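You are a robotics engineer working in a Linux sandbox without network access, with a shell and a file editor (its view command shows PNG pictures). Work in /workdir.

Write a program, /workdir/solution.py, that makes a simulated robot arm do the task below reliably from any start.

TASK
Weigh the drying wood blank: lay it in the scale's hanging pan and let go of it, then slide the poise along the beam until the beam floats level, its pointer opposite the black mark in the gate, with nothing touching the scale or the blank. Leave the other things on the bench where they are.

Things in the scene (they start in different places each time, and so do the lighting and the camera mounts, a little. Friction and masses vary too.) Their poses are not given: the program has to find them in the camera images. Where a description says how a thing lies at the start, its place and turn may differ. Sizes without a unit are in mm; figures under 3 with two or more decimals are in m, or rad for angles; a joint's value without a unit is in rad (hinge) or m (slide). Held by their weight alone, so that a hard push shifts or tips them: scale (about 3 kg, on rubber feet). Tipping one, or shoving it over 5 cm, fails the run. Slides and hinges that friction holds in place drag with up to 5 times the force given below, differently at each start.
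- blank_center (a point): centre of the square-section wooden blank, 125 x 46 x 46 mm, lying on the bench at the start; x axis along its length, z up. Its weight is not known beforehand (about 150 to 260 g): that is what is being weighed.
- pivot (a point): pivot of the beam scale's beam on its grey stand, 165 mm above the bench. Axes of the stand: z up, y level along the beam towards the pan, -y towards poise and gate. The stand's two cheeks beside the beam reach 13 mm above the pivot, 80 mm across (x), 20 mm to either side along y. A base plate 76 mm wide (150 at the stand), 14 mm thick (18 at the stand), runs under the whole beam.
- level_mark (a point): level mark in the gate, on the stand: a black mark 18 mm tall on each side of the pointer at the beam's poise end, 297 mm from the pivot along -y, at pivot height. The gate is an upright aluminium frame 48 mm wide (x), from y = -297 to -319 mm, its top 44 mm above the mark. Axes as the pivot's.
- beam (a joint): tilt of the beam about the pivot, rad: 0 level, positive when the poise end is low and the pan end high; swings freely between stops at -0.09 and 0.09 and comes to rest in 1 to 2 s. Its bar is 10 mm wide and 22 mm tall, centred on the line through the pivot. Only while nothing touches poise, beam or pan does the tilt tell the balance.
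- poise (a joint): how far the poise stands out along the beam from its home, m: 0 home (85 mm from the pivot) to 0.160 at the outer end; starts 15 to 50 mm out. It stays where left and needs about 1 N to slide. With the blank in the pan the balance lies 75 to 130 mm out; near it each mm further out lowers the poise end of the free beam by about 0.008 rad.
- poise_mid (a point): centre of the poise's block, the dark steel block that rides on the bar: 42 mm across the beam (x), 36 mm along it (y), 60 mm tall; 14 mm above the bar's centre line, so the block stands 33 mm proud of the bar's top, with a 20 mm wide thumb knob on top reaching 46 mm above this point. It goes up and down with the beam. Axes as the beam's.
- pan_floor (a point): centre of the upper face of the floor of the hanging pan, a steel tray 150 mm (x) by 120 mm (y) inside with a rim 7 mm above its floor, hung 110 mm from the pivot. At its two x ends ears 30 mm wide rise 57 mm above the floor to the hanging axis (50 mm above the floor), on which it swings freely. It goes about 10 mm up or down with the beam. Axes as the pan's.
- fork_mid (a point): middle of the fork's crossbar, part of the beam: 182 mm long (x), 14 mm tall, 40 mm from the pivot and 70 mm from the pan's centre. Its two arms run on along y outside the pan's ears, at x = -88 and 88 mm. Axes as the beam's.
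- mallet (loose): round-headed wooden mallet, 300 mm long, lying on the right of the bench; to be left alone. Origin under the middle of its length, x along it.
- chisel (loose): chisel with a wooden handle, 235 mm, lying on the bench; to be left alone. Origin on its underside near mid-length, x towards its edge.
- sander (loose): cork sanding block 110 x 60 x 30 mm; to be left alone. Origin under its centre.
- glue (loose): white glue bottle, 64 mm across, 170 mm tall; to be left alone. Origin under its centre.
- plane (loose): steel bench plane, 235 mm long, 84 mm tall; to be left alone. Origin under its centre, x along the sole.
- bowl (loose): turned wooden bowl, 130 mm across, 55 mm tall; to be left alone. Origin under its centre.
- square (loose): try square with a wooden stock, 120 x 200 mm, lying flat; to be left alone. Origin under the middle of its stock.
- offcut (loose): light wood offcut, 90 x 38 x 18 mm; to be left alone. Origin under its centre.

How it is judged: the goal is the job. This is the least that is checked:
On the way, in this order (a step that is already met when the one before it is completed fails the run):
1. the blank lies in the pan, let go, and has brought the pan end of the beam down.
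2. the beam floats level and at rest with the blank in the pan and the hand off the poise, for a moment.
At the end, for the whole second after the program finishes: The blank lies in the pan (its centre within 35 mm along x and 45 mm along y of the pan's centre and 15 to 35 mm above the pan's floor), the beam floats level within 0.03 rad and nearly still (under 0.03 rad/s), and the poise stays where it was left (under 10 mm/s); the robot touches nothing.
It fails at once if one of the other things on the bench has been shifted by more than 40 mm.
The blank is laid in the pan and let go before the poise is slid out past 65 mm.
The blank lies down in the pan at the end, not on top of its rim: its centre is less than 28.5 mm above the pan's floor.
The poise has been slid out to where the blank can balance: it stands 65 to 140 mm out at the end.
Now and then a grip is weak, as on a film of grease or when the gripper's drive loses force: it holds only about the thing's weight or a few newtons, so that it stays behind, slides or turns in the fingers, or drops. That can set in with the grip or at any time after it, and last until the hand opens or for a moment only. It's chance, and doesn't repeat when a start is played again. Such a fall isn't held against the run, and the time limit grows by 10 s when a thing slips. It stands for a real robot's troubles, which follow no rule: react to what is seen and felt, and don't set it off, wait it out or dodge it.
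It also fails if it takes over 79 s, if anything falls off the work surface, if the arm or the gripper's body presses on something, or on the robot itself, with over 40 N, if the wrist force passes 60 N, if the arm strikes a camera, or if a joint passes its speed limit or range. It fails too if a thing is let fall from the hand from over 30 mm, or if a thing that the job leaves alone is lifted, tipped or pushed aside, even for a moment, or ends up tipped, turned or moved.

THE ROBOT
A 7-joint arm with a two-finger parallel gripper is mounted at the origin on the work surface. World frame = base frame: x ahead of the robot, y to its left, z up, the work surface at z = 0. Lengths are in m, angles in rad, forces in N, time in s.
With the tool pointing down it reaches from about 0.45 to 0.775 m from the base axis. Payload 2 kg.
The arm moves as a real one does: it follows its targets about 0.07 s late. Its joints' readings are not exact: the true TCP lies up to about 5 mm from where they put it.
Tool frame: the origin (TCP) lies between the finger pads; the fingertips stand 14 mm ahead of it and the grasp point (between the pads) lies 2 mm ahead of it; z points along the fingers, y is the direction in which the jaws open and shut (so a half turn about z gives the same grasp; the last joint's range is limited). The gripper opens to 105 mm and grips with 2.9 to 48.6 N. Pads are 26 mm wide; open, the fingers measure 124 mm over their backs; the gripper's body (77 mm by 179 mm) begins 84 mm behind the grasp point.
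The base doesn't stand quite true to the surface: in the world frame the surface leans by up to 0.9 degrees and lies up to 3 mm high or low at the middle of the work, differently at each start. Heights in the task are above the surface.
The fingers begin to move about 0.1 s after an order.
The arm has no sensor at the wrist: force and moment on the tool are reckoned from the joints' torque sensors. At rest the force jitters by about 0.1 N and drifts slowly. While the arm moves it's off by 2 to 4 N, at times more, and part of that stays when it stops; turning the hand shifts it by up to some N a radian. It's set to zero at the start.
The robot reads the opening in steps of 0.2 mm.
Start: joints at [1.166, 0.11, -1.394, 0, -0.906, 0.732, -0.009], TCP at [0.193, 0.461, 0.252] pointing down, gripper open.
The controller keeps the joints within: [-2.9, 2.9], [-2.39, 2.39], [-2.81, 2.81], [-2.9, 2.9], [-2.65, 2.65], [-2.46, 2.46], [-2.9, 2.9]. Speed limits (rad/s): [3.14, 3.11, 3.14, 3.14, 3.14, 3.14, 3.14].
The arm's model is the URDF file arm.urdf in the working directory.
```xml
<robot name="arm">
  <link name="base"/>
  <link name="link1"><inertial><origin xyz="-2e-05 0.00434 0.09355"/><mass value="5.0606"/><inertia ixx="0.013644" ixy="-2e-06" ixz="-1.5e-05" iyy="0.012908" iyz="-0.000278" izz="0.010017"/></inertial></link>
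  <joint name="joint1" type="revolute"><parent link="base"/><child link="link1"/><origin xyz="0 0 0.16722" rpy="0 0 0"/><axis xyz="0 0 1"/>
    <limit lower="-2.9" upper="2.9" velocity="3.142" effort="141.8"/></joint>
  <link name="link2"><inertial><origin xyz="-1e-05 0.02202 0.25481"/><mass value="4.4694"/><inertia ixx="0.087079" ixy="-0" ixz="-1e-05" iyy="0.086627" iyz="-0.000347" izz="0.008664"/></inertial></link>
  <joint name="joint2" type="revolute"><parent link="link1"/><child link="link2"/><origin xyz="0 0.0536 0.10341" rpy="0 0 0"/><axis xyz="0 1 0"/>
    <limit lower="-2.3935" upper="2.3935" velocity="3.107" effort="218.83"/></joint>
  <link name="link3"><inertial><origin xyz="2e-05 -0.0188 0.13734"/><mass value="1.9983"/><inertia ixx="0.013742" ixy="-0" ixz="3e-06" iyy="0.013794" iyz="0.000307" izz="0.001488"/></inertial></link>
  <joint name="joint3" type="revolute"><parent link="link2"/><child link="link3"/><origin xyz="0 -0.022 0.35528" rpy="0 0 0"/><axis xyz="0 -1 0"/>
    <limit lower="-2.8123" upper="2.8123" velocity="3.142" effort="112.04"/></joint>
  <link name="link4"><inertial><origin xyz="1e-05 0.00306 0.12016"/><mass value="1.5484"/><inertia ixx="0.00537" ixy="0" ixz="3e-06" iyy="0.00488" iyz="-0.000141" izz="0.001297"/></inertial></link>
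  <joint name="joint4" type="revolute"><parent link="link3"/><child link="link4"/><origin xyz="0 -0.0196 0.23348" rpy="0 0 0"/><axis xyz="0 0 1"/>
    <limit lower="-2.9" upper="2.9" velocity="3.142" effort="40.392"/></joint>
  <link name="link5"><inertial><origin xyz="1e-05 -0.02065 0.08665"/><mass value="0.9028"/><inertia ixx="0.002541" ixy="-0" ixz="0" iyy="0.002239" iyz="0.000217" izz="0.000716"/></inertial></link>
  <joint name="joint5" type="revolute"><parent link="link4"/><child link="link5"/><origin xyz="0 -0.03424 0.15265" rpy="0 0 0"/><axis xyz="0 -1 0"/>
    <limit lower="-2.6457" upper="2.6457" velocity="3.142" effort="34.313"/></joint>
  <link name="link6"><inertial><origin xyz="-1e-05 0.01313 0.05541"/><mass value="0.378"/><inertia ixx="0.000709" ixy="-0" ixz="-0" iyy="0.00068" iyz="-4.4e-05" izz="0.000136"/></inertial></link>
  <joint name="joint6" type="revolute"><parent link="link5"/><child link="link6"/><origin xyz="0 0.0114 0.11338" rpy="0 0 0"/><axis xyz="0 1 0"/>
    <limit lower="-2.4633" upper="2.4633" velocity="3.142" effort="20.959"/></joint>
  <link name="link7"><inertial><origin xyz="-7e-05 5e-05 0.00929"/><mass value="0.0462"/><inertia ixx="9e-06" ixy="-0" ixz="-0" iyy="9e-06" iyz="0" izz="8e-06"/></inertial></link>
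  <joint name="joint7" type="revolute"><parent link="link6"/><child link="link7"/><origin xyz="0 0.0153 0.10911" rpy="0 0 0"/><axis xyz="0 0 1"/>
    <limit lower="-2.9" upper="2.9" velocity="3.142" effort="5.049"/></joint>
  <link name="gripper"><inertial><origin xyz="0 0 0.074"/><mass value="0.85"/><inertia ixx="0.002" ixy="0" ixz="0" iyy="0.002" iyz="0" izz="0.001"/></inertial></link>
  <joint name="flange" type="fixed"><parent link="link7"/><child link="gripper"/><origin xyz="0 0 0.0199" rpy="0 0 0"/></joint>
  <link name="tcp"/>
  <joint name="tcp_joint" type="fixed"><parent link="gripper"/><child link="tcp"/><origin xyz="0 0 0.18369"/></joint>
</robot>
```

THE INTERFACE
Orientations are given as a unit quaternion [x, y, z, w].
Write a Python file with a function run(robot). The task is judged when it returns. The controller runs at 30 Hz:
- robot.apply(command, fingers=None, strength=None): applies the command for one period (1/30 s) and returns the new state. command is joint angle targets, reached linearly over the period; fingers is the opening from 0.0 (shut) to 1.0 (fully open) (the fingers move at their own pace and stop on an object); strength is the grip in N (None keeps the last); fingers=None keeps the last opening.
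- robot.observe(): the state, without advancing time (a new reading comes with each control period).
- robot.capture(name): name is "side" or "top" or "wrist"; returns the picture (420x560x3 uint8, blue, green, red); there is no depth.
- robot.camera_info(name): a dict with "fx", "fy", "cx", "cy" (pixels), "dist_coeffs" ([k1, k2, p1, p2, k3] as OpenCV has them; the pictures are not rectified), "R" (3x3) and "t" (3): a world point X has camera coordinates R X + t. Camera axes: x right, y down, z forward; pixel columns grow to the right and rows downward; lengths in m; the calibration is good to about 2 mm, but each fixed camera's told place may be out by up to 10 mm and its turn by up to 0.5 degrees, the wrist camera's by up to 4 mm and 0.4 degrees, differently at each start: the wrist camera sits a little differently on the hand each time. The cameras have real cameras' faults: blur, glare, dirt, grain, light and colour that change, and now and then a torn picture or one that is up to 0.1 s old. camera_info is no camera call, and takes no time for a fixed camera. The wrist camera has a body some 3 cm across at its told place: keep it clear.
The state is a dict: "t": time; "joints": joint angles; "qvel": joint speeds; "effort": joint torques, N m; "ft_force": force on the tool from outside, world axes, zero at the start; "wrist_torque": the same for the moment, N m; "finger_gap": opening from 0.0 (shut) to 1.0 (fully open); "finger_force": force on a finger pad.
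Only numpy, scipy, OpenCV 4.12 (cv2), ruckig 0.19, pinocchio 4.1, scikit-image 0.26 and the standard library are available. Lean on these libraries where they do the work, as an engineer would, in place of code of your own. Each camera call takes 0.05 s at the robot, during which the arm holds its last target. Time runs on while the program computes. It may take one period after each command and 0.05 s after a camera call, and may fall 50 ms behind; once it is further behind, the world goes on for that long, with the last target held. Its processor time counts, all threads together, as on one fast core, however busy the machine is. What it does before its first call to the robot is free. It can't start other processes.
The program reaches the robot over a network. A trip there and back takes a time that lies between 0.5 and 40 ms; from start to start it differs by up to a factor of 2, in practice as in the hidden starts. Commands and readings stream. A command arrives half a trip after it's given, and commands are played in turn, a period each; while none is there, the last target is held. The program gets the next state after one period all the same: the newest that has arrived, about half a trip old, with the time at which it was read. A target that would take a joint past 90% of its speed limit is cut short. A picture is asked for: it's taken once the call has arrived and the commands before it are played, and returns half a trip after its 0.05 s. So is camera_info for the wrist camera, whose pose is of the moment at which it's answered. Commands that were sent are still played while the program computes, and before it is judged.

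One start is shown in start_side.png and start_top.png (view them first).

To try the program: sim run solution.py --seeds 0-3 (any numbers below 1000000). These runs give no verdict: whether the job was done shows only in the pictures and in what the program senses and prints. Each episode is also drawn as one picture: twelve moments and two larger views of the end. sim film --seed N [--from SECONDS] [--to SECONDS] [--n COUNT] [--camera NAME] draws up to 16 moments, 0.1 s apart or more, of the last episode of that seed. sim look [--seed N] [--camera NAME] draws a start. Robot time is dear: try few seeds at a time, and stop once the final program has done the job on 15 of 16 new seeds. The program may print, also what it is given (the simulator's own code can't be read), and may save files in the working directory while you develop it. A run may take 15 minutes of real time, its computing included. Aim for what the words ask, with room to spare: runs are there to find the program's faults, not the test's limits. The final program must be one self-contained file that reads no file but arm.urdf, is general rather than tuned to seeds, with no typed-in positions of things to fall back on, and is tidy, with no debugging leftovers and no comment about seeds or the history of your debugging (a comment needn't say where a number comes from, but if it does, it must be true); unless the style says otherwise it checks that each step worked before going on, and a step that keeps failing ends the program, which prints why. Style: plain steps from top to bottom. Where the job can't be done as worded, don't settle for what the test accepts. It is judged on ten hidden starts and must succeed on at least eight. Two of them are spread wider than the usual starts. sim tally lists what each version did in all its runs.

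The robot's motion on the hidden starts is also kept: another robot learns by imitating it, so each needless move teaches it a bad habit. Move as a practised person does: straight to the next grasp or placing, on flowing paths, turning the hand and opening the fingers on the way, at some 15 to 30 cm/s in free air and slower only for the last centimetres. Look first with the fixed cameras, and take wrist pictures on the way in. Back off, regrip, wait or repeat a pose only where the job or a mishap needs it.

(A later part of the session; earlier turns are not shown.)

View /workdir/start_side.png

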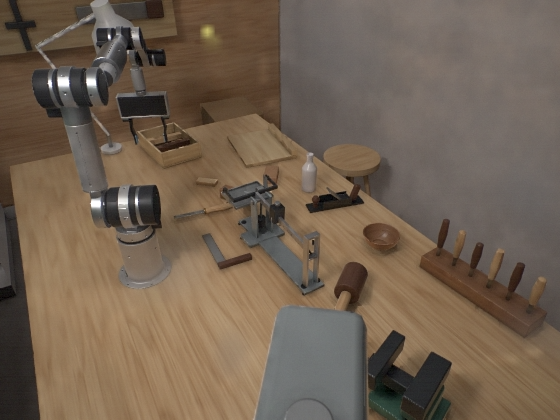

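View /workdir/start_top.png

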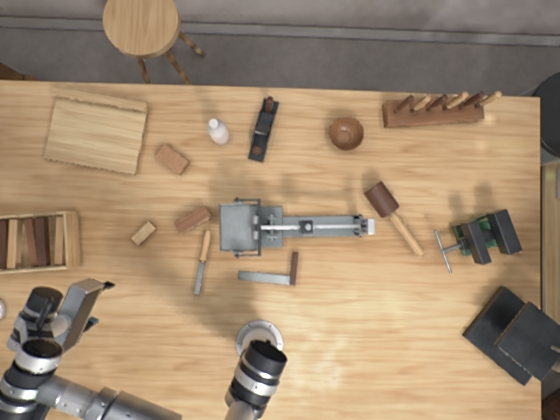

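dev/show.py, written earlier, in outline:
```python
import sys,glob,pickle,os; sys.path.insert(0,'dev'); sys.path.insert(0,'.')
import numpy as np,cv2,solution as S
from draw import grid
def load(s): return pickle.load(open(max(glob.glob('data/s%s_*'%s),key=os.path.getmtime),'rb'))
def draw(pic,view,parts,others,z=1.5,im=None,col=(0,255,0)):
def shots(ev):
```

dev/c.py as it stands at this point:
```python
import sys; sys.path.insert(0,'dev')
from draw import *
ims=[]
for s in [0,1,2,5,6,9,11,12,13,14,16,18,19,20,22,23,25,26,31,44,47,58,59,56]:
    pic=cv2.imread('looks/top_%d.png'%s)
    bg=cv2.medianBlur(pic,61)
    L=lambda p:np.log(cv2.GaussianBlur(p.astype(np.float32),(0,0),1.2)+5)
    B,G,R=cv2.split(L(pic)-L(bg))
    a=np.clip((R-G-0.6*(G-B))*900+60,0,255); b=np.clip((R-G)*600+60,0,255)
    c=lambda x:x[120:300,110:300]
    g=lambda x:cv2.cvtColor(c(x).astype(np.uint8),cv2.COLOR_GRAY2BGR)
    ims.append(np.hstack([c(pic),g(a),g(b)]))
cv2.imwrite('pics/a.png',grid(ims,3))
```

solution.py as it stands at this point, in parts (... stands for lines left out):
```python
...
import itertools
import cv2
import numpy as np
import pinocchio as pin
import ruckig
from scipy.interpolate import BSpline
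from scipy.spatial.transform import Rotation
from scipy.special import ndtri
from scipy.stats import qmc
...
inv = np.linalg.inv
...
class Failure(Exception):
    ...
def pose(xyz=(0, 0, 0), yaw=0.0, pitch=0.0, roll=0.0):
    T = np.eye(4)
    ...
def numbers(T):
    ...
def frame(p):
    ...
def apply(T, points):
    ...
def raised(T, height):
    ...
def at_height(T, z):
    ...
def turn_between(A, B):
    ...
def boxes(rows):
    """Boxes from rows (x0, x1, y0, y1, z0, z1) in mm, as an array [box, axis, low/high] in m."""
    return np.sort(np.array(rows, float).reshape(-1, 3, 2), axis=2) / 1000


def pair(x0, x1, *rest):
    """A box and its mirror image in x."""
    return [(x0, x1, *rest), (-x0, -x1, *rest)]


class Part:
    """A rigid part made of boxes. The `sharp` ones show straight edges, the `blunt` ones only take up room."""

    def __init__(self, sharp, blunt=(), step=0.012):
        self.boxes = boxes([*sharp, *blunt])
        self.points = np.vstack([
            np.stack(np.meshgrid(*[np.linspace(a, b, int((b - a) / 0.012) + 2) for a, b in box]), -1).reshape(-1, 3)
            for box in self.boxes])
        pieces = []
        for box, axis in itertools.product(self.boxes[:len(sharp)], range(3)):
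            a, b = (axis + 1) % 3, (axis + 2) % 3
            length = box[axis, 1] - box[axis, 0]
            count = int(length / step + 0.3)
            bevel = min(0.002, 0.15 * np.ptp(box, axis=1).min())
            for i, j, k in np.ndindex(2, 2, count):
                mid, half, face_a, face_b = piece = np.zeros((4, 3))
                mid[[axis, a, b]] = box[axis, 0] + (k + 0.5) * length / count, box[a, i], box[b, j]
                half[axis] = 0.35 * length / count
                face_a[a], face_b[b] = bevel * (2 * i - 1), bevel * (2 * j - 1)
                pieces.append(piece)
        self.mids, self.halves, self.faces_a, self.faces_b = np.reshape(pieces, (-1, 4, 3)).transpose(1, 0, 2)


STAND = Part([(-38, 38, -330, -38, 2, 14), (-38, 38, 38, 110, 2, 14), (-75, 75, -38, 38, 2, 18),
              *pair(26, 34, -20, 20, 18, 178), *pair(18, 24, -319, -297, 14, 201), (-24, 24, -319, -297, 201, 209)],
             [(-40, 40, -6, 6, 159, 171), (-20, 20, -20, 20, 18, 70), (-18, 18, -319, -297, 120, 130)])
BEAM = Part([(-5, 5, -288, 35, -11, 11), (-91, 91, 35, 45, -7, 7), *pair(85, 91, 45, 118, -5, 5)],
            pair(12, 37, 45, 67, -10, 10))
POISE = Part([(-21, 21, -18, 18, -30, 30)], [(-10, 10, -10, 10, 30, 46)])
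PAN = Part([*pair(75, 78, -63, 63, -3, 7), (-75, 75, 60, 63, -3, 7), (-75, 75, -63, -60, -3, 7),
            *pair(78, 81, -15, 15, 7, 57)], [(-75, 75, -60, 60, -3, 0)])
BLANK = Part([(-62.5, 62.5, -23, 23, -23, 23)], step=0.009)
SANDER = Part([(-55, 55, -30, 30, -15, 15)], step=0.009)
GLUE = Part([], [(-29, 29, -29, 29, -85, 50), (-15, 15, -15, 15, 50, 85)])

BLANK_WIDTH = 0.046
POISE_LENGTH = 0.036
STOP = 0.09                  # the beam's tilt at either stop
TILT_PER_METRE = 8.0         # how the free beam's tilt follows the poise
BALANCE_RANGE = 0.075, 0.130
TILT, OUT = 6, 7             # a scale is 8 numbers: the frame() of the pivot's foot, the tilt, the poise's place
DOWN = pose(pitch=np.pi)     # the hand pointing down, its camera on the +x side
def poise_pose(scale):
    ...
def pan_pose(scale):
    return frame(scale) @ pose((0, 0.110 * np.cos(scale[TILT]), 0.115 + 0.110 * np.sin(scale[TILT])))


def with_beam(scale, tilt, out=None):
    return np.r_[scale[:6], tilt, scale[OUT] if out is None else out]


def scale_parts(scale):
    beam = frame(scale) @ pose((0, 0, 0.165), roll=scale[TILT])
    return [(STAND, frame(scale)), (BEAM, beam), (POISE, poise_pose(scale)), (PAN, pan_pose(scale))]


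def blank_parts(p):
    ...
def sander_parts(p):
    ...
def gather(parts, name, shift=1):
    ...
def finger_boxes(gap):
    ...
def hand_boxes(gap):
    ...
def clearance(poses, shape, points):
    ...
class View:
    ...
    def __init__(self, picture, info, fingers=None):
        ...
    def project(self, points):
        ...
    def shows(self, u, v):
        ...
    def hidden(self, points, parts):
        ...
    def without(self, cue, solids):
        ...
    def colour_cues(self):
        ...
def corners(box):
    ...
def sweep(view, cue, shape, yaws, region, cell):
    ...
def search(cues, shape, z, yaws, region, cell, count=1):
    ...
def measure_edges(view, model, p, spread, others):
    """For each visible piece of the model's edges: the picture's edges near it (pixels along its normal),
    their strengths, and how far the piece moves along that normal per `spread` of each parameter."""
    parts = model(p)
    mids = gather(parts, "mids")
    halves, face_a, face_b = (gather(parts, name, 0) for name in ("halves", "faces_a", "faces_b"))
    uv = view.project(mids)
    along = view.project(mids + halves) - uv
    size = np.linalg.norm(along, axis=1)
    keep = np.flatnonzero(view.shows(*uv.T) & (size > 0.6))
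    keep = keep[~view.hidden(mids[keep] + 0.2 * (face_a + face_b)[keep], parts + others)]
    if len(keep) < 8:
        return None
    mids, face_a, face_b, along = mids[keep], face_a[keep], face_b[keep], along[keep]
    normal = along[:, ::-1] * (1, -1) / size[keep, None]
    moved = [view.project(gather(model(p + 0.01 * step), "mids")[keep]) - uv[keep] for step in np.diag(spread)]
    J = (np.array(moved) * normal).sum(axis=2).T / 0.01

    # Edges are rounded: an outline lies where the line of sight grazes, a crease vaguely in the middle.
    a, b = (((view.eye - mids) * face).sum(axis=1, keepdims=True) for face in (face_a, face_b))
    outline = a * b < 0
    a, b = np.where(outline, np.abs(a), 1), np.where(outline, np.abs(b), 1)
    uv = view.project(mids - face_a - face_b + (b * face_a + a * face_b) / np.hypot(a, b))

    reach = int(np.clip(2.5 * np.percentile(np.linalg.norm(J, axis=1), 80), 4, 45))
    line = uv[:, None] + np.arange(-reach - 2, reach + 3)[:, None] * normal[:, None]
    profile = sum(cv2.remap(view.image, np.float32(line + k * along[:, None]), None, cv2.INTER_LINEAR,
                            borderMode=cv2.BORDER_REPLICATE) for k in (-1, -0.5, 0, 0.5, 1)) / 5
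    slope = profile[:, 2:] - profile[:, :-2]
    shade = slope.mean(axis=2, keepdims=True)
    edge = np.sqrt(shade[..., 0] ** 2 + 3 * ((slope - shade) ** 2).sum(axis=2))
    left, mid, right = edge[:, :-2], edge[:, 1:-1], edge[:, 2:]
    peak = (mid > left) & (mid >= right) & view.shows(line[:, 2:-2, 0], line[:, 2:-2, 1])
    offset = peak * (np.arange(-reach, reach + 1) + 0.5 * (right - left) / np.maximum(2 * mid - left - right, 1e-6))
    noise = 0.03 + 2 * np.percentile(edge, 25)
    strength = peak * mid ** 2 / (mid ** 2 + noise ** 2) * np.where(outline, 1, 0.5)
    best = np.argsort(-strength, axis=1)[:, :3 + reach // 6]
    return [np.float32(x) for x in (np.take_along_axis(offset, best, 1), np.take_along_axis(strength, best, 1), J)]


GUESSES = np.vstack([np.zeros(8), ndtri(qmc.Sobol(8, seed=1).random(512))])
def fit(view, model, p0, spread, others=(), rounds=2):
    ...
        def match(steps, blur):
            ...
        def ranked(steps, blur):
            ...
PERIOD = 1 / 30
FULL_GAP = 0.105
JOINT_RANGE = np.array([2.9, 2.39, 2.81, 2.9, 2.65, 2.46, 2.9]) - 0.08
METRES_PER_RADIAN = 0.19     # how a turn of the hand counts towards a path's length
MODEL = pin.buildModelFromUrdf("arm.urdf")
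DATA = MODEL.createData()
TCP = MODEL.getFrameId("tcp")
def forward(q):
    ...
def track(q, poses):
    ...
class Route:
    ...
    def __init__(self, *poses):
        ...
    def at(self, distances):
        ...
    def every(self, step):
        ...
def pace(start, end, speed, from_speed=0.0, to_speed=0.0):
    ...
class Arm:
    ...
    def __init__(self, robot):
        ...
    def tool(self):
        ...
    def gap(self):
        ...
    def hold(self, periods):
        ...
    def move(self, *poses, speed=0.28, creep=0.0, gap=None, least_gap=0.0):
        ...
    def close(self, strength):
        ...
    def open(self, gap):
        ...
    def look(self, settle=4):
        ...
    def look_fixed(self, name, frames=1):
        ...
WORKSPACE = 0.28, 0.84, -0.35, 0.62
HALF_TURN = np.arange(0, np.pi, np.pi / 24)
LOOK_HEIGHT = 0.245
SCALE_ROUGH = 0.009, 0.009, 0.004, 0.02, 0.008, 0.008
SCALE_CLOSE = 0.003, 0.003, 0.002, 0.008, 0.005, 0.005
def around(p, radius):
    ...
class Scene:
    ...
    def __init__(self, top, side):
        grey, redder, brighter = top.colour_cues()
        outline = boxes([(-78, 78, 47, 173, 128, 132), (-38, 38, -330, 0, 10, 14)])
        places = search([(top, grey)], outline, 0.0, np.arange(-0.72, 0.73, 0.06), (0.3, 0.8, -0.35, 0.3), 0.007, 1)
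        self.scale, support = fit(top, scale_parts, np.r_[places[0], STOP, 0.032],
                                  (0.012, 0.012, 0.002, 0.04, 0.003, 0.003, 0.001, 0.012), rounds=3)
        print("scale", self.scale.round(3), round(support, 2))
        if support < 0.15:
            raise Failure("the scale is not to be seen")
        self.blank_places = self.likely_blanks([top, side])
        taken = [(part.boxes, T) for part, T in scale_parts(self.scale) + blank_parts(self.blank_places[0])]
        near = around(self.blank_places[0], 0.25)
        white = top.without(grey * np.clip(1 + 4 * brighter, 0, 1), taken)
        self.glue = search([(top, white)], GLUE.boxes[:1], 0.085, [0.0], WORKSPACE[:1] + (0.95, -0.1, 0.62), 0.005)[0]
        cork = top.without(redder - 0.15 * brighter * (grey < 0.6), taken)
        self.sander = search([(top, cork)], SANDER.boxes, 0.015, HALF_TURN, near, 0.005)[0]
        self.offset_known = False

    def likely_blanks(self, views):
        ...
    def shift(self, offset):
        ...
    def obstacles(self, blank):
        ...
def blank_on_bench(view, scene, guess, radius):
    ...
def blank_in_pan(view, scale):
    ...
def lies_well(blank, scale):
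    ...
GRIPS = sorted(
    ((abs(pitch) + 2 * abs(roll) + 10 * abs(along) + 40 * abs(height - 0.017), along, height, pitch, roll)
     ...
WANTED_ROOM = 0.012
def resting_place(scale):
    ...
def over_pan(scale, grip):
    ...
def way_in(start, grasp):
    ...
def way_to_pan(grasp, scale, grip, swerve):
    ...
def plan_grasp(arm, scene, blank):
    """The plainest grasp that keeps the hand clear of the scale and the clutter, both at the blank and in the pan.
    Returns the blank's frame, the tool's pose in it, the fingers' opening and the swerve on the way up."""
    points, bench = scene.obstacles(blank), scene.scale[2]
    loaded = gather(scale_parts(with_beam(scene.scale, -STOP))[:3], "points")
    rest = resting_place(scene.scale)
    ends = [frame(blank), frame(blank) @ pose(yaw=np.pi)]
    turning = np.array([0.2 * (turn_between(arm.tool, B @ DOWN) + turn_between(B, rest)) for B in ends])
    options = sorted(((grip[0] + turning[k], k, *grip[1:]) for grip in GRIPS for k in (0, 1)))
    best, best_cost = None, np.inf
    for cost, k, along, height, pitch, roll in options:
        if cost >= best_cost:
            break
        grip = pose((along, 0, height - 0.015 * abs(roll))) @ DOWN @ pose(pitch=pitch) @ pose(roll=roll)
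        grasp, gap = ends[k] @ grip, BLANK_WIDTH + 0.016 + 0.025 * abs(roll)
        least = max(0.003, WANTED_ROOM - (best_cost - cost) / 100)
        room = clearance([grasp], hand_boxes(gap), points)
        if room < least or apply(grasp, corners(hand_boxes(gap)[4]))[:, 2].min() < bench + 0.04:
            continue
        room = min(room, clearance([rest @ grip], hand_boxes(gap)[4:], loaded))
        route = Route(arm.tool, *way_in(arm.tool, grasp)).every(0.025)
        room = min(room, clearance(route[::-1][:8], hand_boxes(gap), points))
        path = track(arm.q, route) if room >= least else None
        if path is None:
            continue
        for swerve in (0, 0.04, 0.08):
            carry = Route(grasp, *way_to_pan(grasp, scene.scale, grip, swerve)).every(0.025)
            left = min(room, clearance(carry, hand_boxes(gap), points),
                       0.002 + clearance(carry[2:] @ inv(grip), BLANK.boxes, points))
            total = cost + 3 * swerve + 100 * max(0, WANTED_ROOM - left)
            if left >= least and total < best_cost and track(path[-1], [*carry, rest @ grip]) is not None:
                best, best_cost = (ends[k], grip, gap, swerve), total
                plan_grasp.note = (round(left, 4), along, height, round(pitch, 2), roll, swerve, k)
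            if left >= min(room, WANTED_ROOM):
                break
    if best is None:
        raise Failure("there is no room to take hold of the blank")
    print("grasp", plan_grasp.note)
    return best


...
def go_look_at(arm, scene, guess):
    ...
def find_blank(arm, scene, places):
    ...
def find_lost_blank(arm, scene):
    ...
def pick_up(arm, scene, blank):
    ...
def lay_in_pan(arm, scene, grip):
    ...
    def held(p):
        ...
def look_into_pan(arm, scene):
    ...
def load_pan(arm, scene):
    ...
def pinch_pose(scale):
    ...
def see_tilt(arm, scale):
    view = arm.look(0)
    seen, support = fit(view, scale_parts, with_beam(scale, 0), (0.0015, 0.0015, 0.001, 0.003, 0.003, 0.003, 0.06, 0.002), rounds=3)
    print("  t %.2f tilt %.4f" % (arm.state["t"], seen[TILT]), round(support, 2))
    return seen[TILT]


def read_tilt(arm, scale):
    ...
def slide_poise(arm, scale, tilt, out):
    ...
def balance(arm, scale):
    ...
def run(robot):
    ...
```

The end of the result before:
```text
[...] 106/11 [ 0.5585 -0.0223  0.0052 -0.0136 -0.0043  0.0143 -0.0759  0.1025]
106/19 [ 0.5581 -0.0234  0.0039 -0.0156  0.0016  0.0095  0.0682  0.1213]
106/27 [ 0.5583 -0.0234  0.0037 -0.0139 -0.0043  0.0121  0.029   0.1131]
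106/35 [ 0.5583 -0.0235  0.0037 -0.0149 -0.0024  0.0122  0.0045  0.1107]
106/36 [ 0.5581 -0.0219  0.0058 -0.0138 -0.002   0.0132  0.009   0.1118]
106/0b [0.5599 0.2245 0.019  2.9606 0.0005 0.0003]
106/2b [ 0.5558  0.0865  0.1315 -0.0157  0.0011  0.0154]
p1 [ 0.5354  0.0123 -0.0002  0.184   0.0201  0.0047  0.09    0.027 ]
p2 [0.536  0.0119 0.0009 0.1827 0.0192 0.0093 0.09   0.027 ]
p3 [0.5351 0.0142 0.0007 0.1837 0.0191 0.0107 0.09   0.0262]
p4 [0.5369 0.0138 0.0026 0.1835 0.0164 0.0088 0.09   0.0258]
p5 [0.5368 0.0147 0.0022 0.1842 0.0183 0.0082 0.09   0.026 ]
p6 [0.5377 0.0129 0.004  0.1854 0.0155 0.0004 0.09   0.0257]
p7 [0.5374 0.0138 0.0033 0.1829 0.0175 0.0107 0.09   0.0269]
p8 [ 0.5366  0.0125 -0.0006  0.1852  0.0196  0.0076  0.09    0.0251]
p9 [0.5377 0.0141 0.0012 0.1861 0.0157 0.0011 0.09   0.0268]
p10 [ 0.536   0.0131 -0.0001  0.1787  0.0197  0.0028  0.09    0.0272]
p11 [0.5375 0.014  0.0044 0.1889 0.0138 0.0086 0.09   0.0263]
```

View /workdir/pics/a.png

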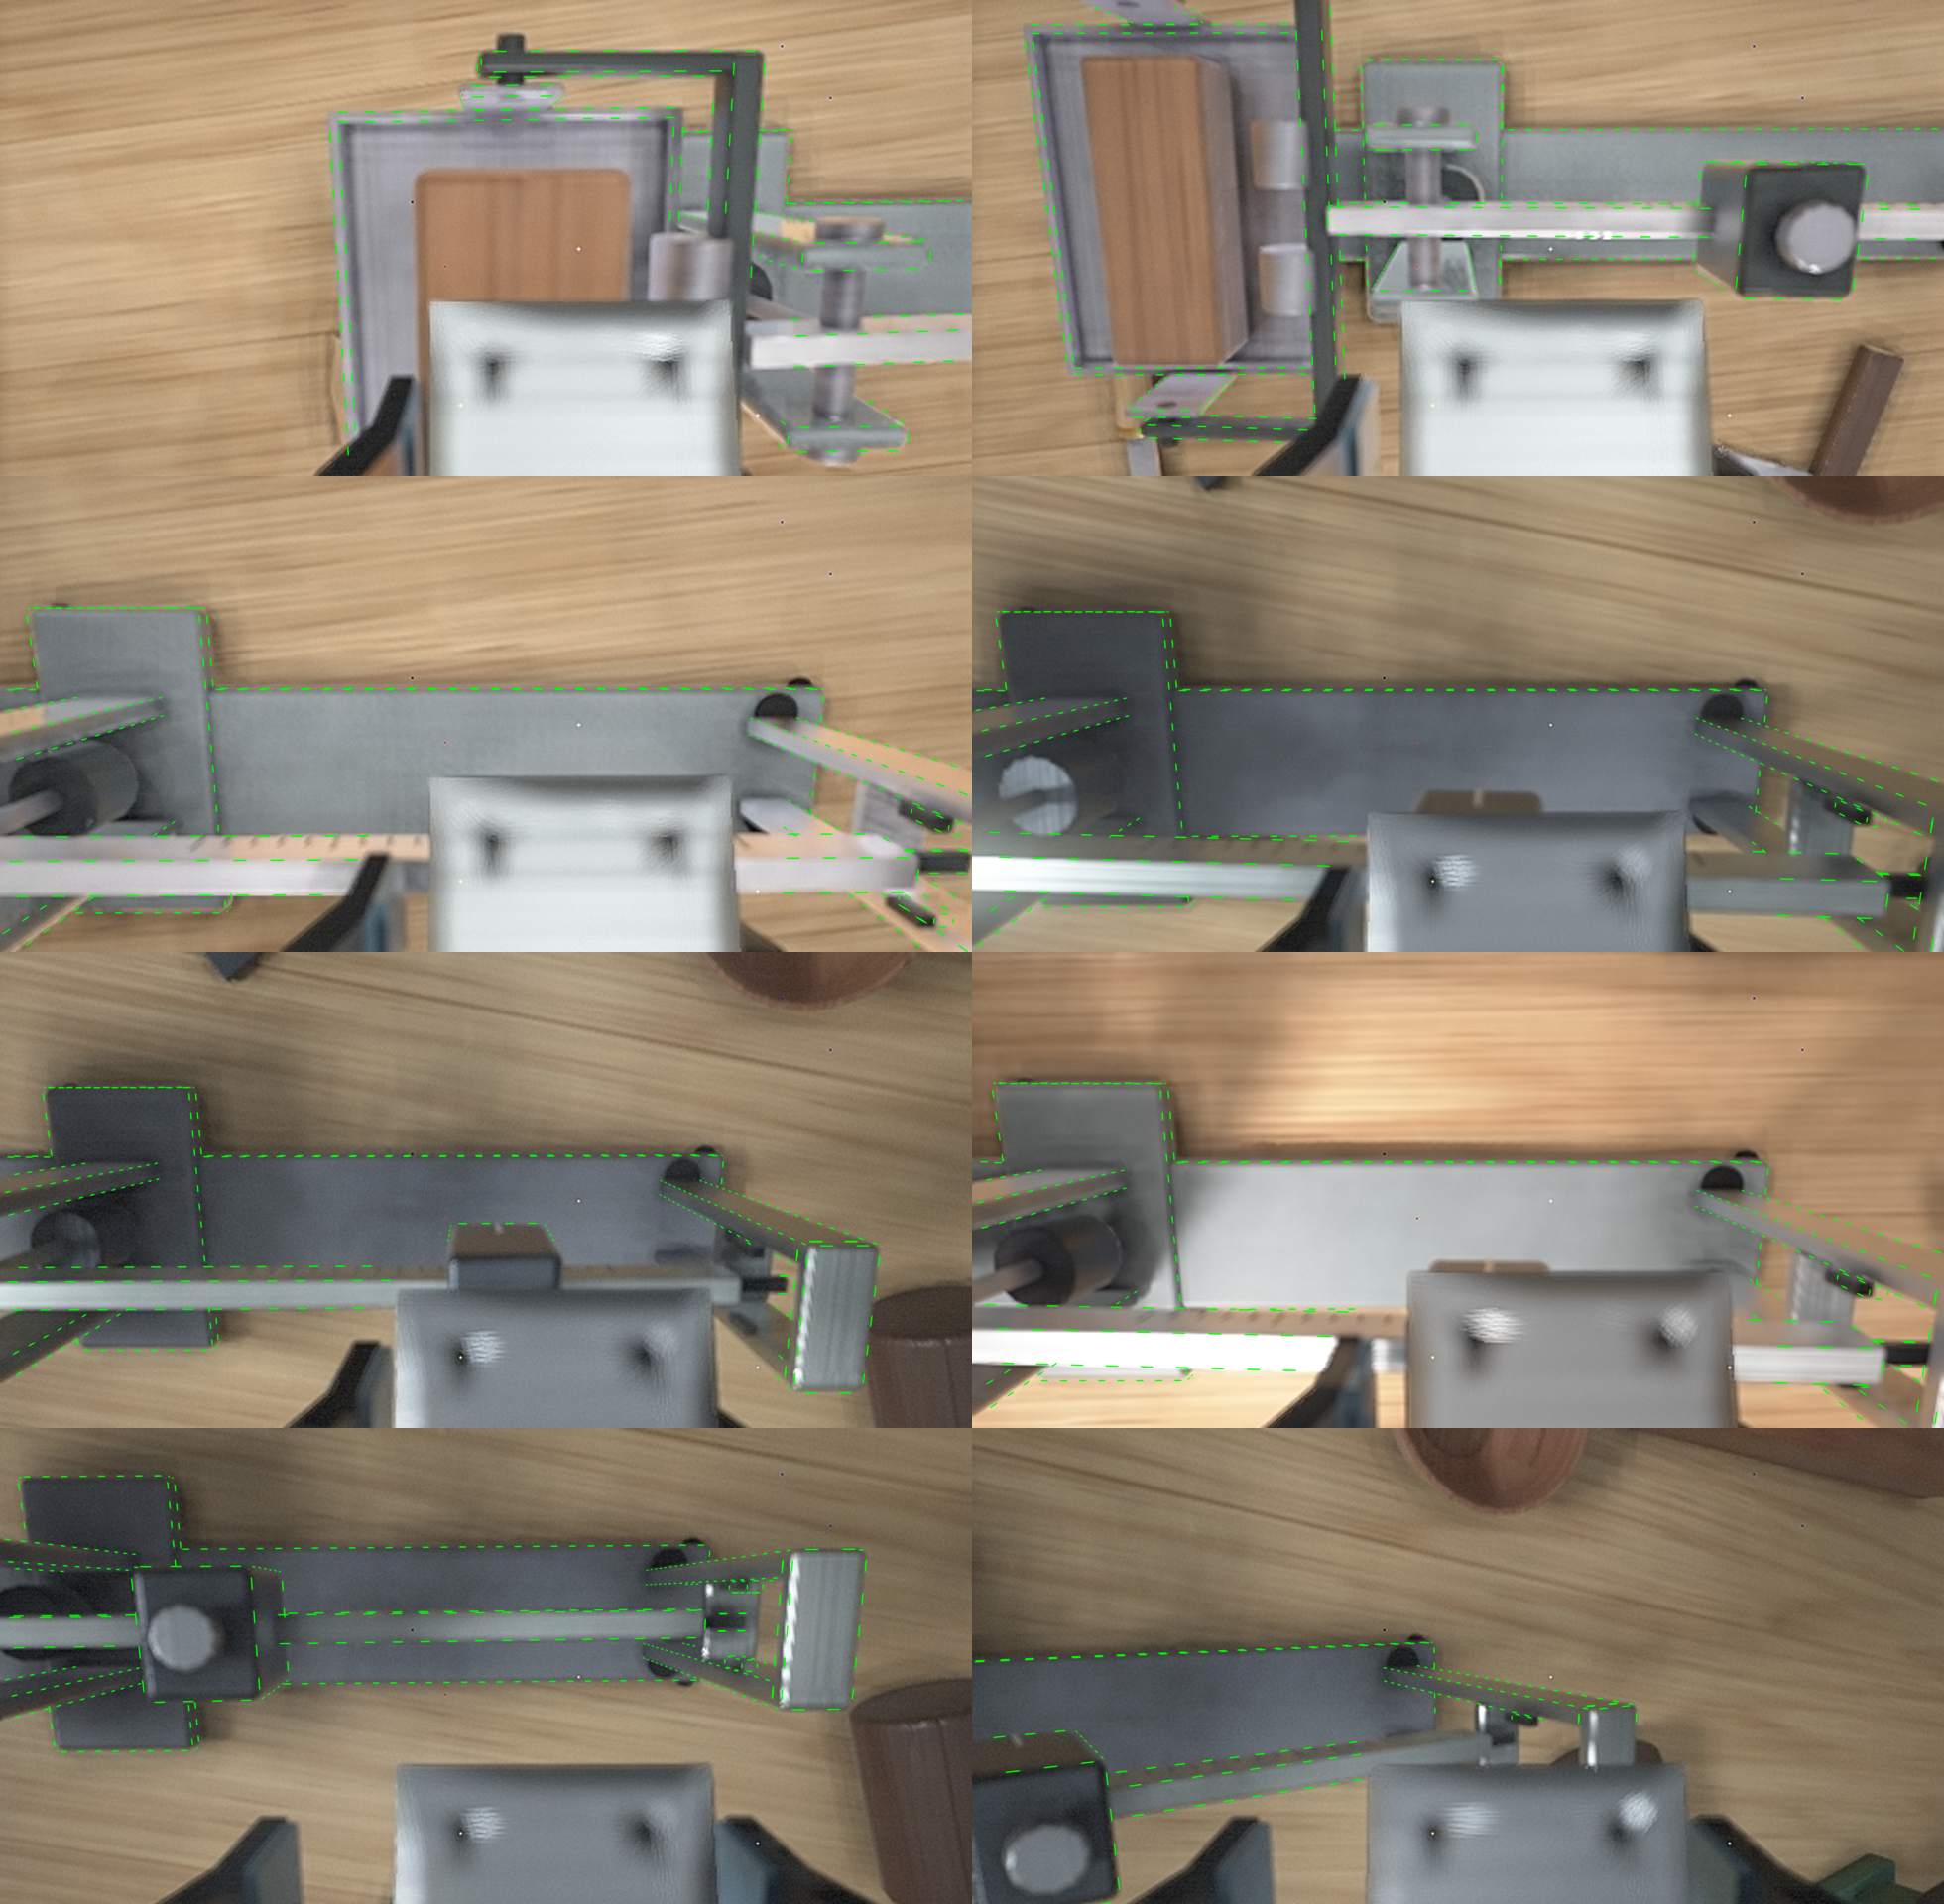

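```bash
cd /workdir; python3 - <<'E'
import sys; sys.path.insert(0,'dev')
from show import *
ims=[]
def plot(ser,t,lo,hi,name,H=220,W=1900):
    im=np.full((H,W,3),255,np.uint8); cv2.putText(im,'%s [%g,%g]'%(name,lo,hi),(3,14),0,.5,(0,0,0),1)
    X=lambda x:(x/t[-1]*(W-1)); Y=lambda y:(hi-y)/(hi-lo)*(H-1)
    for k in range(int(t[-1])+1): cv2.line(im,(int(X(k)),0),(int(X(k)),H),(220,220,220)); cv2.putText(im,str(k),(int(X(k)),H-3),0,.4,(0,0,0),1)
    cv2.line(im,(0,int(Y(0))),(W,int(Y(0))),(180,180,180))
    for s,c in zip(np.atleast_2d(ser.T),[(0,0,255),(0,160,0),(255,0,0)]): cv2.polylines(im,[np.int32(np.c_[X(t),Y(s)])],False,c,1,cv2.LINE_AA)
    return im
for s in (50,106):
    A=[e for e in load(s) if e[0]=='apply']; t=np.array([e[1]['t'] for e in A])
    cmd=np.array([S.forward(e[2])[:3,3] for e in A]); act=np.array([S.forward(e[1]['joints'])[:3,3] for e in A])
    ims+=[plot(np.gradient(cmd,axis=0)*30,t,-.3,.3,'v'),plot((act-cmd)*1000,t,-5,5,'err'),plot(np.array([e[1]['ft_force'] for e in A]),t,-15,15,'F'),plot(np.array([[e[1]['finger_gap']*105,e[1]['finger_force']] for e in A]),t,0,70,'gap')]
cv2.imwrite('pics/a.png',np.vstack(ims))
E
```

View /workdir/pics/a.png

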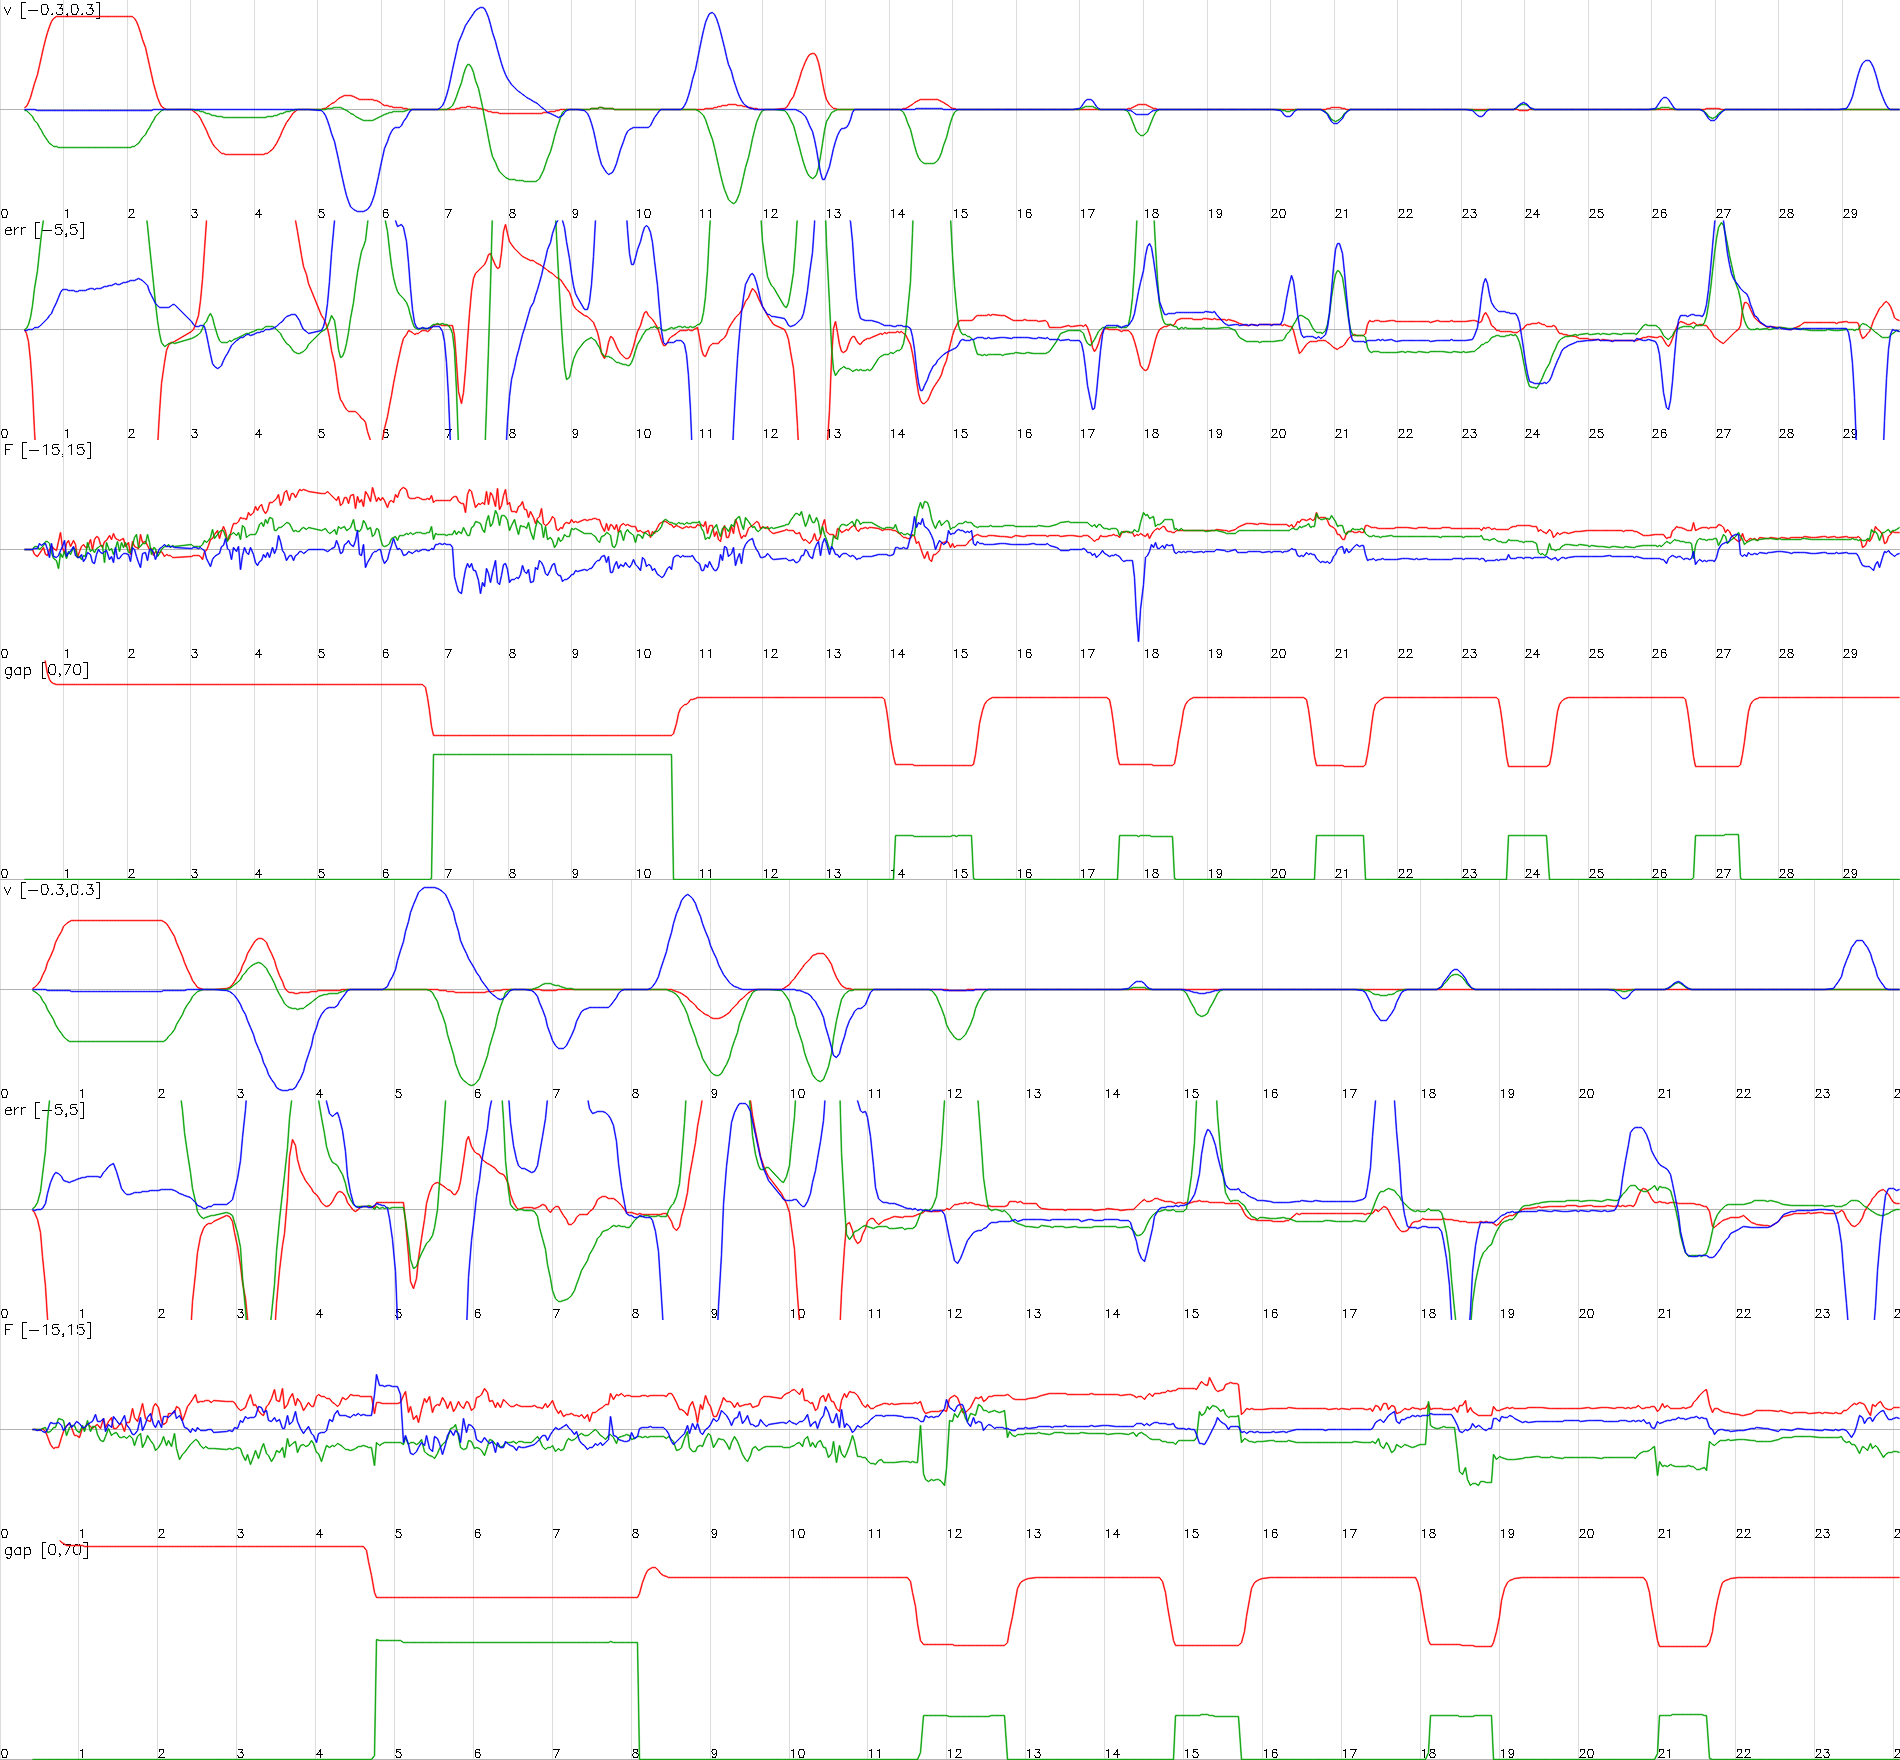

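```bash
cd /workdir; python3 - <<'E'
s=open('solution.py').read()
s=s.replace("return np.sort(np.array(rows, float).reshape(-1, 3, 2), axis=2) / 1000","return np.sort(np.array([row[:6] for row in rows], float).reshape(-1, 3, 2), axis=2) / 1000")
s=s.replace('''    """A rigid part made of boxes. The `sharp` ones show straight edges, the `blunt` ones only take up room."""''',
'''    """A rigid part made of boxes. The `sharp` ones show straight edges, rounded with the radius that ends
    their row; the `blunt` ones only take up room. The edges are cut into pieces about `step` long."""''')
s=s.replace("for box, axis in itertools.product(self.boxes[:len(sharp)], range(3)):","for (box, row), axis in itertools.product(zip(self.boxes, sharp), range(3)):")
s=s.replace("bevel = min(0.002, 0.15 * np.ptp(box, axis=1).min())","bevel = row[6] / 1000")
a=s.index("STAND = Part(");b=s.index("GLUE = Part(")
s=s[:a]+'''# Sizes that the task does not give were measured in wrist pictures.
STAND = Part([(-37.5, 37.5, -332, -40, 5, 14, 0.5), (-37.5, 37.5, 40, 150, 5, 14, 0.5), (-75, 75, -40, 40, 5, 18, 3.5),
              *pair(26, 34, -20, 20, 18, 178, 1.6), *pair(16, 24, -319, -297, 14, 201, 1.6),
              (-24, 24, -319, -297, 201, 209, 1.6)],
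             [(-40, 40, -6, 6, 159, 171), (-20, 20, -20, 20, 18, 70), (-16, 16, -319, -297, 122, 130)])
MARKS = Part(pair(11.8, 15.6, -302, -296.4, 156, 174, 0.3), step=0.004)
BEAM = Part([(-5.2, 5.2, -290, 35, -11.7, 11.7, 0.3), (-91, 91, 35, 44.5, -7, 7, 1.2), *pair(85.5, 91, 44.5, 119.5, -6.5, 6.5, 1)],
            pair(12, 37, 45, 67, -10, 10))
POINTER = Part([(-3.1, 3.1, -314, -290, -0.6, 0.6, 0.3)], step=0.003)
POISE = Part([(-21, 21, -18, 18, -30, 30, 2.8)], [(-10, 10, -10, 10, 30, 46)])
PAN = Part([*pair(75, 78.4, -63.3, 63.3, -3, 7, 0.3), (-75, 75, 60, 63.3, -3, 7, 0.3), (-75, 75, -63.3, -60, -3, 7, 0.3),
            *pair(78.6, 81.6, -15, 15, 7, 57, 0.4)], [(-75, 75, -60, 60, -3, 0)])
BLANK = Part([(-62.5, 62.5, -23, 23, -23, 23, 2.9)], step=0.009)
SANDER = Part([(-55, 55, -30, 30, -15, 15, 3)], step=0.009)
'''+s[b:]
s=s.replace("return [(STAND, frame(scale)), (BEAM, beam), (POISE, poise_pose(scale)), (PAN, pan_pose(scale))]",
"stand = frame(scale)\n    return [(STAND, stand), (MARKS, stand), (BEAM, beam), (POINTER, beam), (POISE, poise_pose(scale)), (PAN, pan_pose(scale))]")
s=s.replace("scale_parts(with_beam(scene.scale, -STOP))[:3]","scale_parts(with_beam(scene.scale, -STOP))")
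s=s.replace("mids[keep] + 0.2 * (face_a + face_b)[keep]","mids[keep] + 0.3 * (face_a + face_b)[keep]")
open('solution.py','w').write(s)
E
cat > dev/tilt.py <<'E'
import sys,time; sys.path.insert(0,'dev')
from show import *
np.set_printoptions(precision=0,suppress=True,linewidth=200)
for s in sys.argv[1].split(','):
    sh=shots(load(s)); k0=[i for i,o in enumerate(sh) if any(e[1]=='held' for e in o['fits'])][-1]
    e=[e for e in sh[k0+1]['fits'] if e[1]=='scale_parts'][0]
    base=S.fit(sh[k0+1]['view'],S.scale_parts,e[2],e[3],[(getattr(S,n),T) for n,T in e[6]],3)[0]
    row=[];last=None; t=time.process_time()
    for o in sh[k0+2:]:
        out=o['fits'][0][2][7]
        if out!=last and row: print(s,'%.1f'%(last*1000),np.array(row)*1000); row=[]
        last=out
        sp=eval(sys.argv[2])
        p,su=S.fit(o['view'],S.scale_parts,S.with_beam(base,0,out),sp,rounds=3); row.append(p[6])
    print(s,'%.1f'%(last*1000),np.array(row)*1000,(time.process_time()-t)/len(sh))
E
export OMP_NUM_THREADS=1; python3 dev/tilt.py 4,1,50,106 "(0.0015, 0.0015, 0.001, 0.003, 0.003, 0.003, 0.06, 0.002)"; echo;  python3 dev/tilt.py 4,1,50,106 "(0.002, 0.002, 0.002, 0.004, 0.005, 0.005, 0.06, 0.002)"
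```

```text
4 38.5 [-84.]
4 102.5 [ -3.  55. 100. 101. 102. 101.  96. 102.]
4 83.2 [-42. -40. -36. -33. -33. -32. -33. -33.]
4 89.4 [38. 32. 23. 17. 13. 11. 11. 11.] 0.07902294503571428
1 28.4 [-85.]
1 102.5 [-82. -91. -91. -91. -92. -91. -91. -90.]
1 121.9 [-21.   1.  14.  23.  24.  22.  16.  12.   7.] 0.08301771285714286
50 22.3 [-84.]
50 102.5 [-85. -88. -90. -87. -91. -88. -90. -87.]
50 121.8 [-51. -50. -55. -54. -50. -52. -57. -54.]
50 127.4 [-4. -9. -3. -7.  3.  2.  4. -9.]
50 125.5 [ -8.  -2. -10. -13. -10. -11.  -5.  -7.]
50 129.2 [ 10.   6.   0.  -7.  -8. -13.  -8. -11. -13.] 0.07254094821276597
106 51.1 [-83.]
106 102.5 [-48. -53. -61. -69. -74. -78. -82. -82.]
106 121.3 [ 1. 40. 62. 80. 82. 69. 70. 69.]
106 113.1 [22. 20. 22. 25. 26. 26. 27. 27.]
106 110.7 [20. 15.  9.  6.  4.  5.  4.  6.  8.] 0.07582354935135133

4 38.5 [-84.]
4 102.5 [ -2.  56. 101. 102. 103. 103. 102. 103.]
4 83.2 [-40. -38. -34. -32. -31. -30. -31. -31.]
4 89.4 [39. 34. 25. 19. 14. 13. 12. 13.] 0.07364433324999999
1 28.4 [-84.]
1 102.5 [-78. -87. -87. -88. -88. -89. -88. -86.]
1 121.9 [-21.   2.  15.  23.  24.  23.  16.  13.  10.] 0.07112064628571427
50 22.3 [-85.]
50 102.5 [-82. -86. -87. -86. -90. -87. -86. -86.]
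50 121.8 [-51. -49. -54. -53. -49. -51. -56. -53.]
50 127.4 [-4. -8. -2. -6.  0.  2.  4. -7.]
50 125.5 [ -7.  -3.  -9. -12.  -9. -10.  -4.  -7.]
50 129.2 [  9.   7.   1.  -6.  -7. -13.  -8.  -8.  -7.] 0.07140825768085107
106 51.1 [-83.]
106 102.5 [-41. -49. -58. -65. -70. -74. -74. -74.]
106 121.3 [ 3. 42. 63. 82. 82. 69. 69. 68.]
106 113.1 [21. 21. 23. 26. 28. 28. 28. 28.]
106 110.7 [25. 19. 14. 10.  9.  8.  9. 11. 10.] 0.07394144675675678
```

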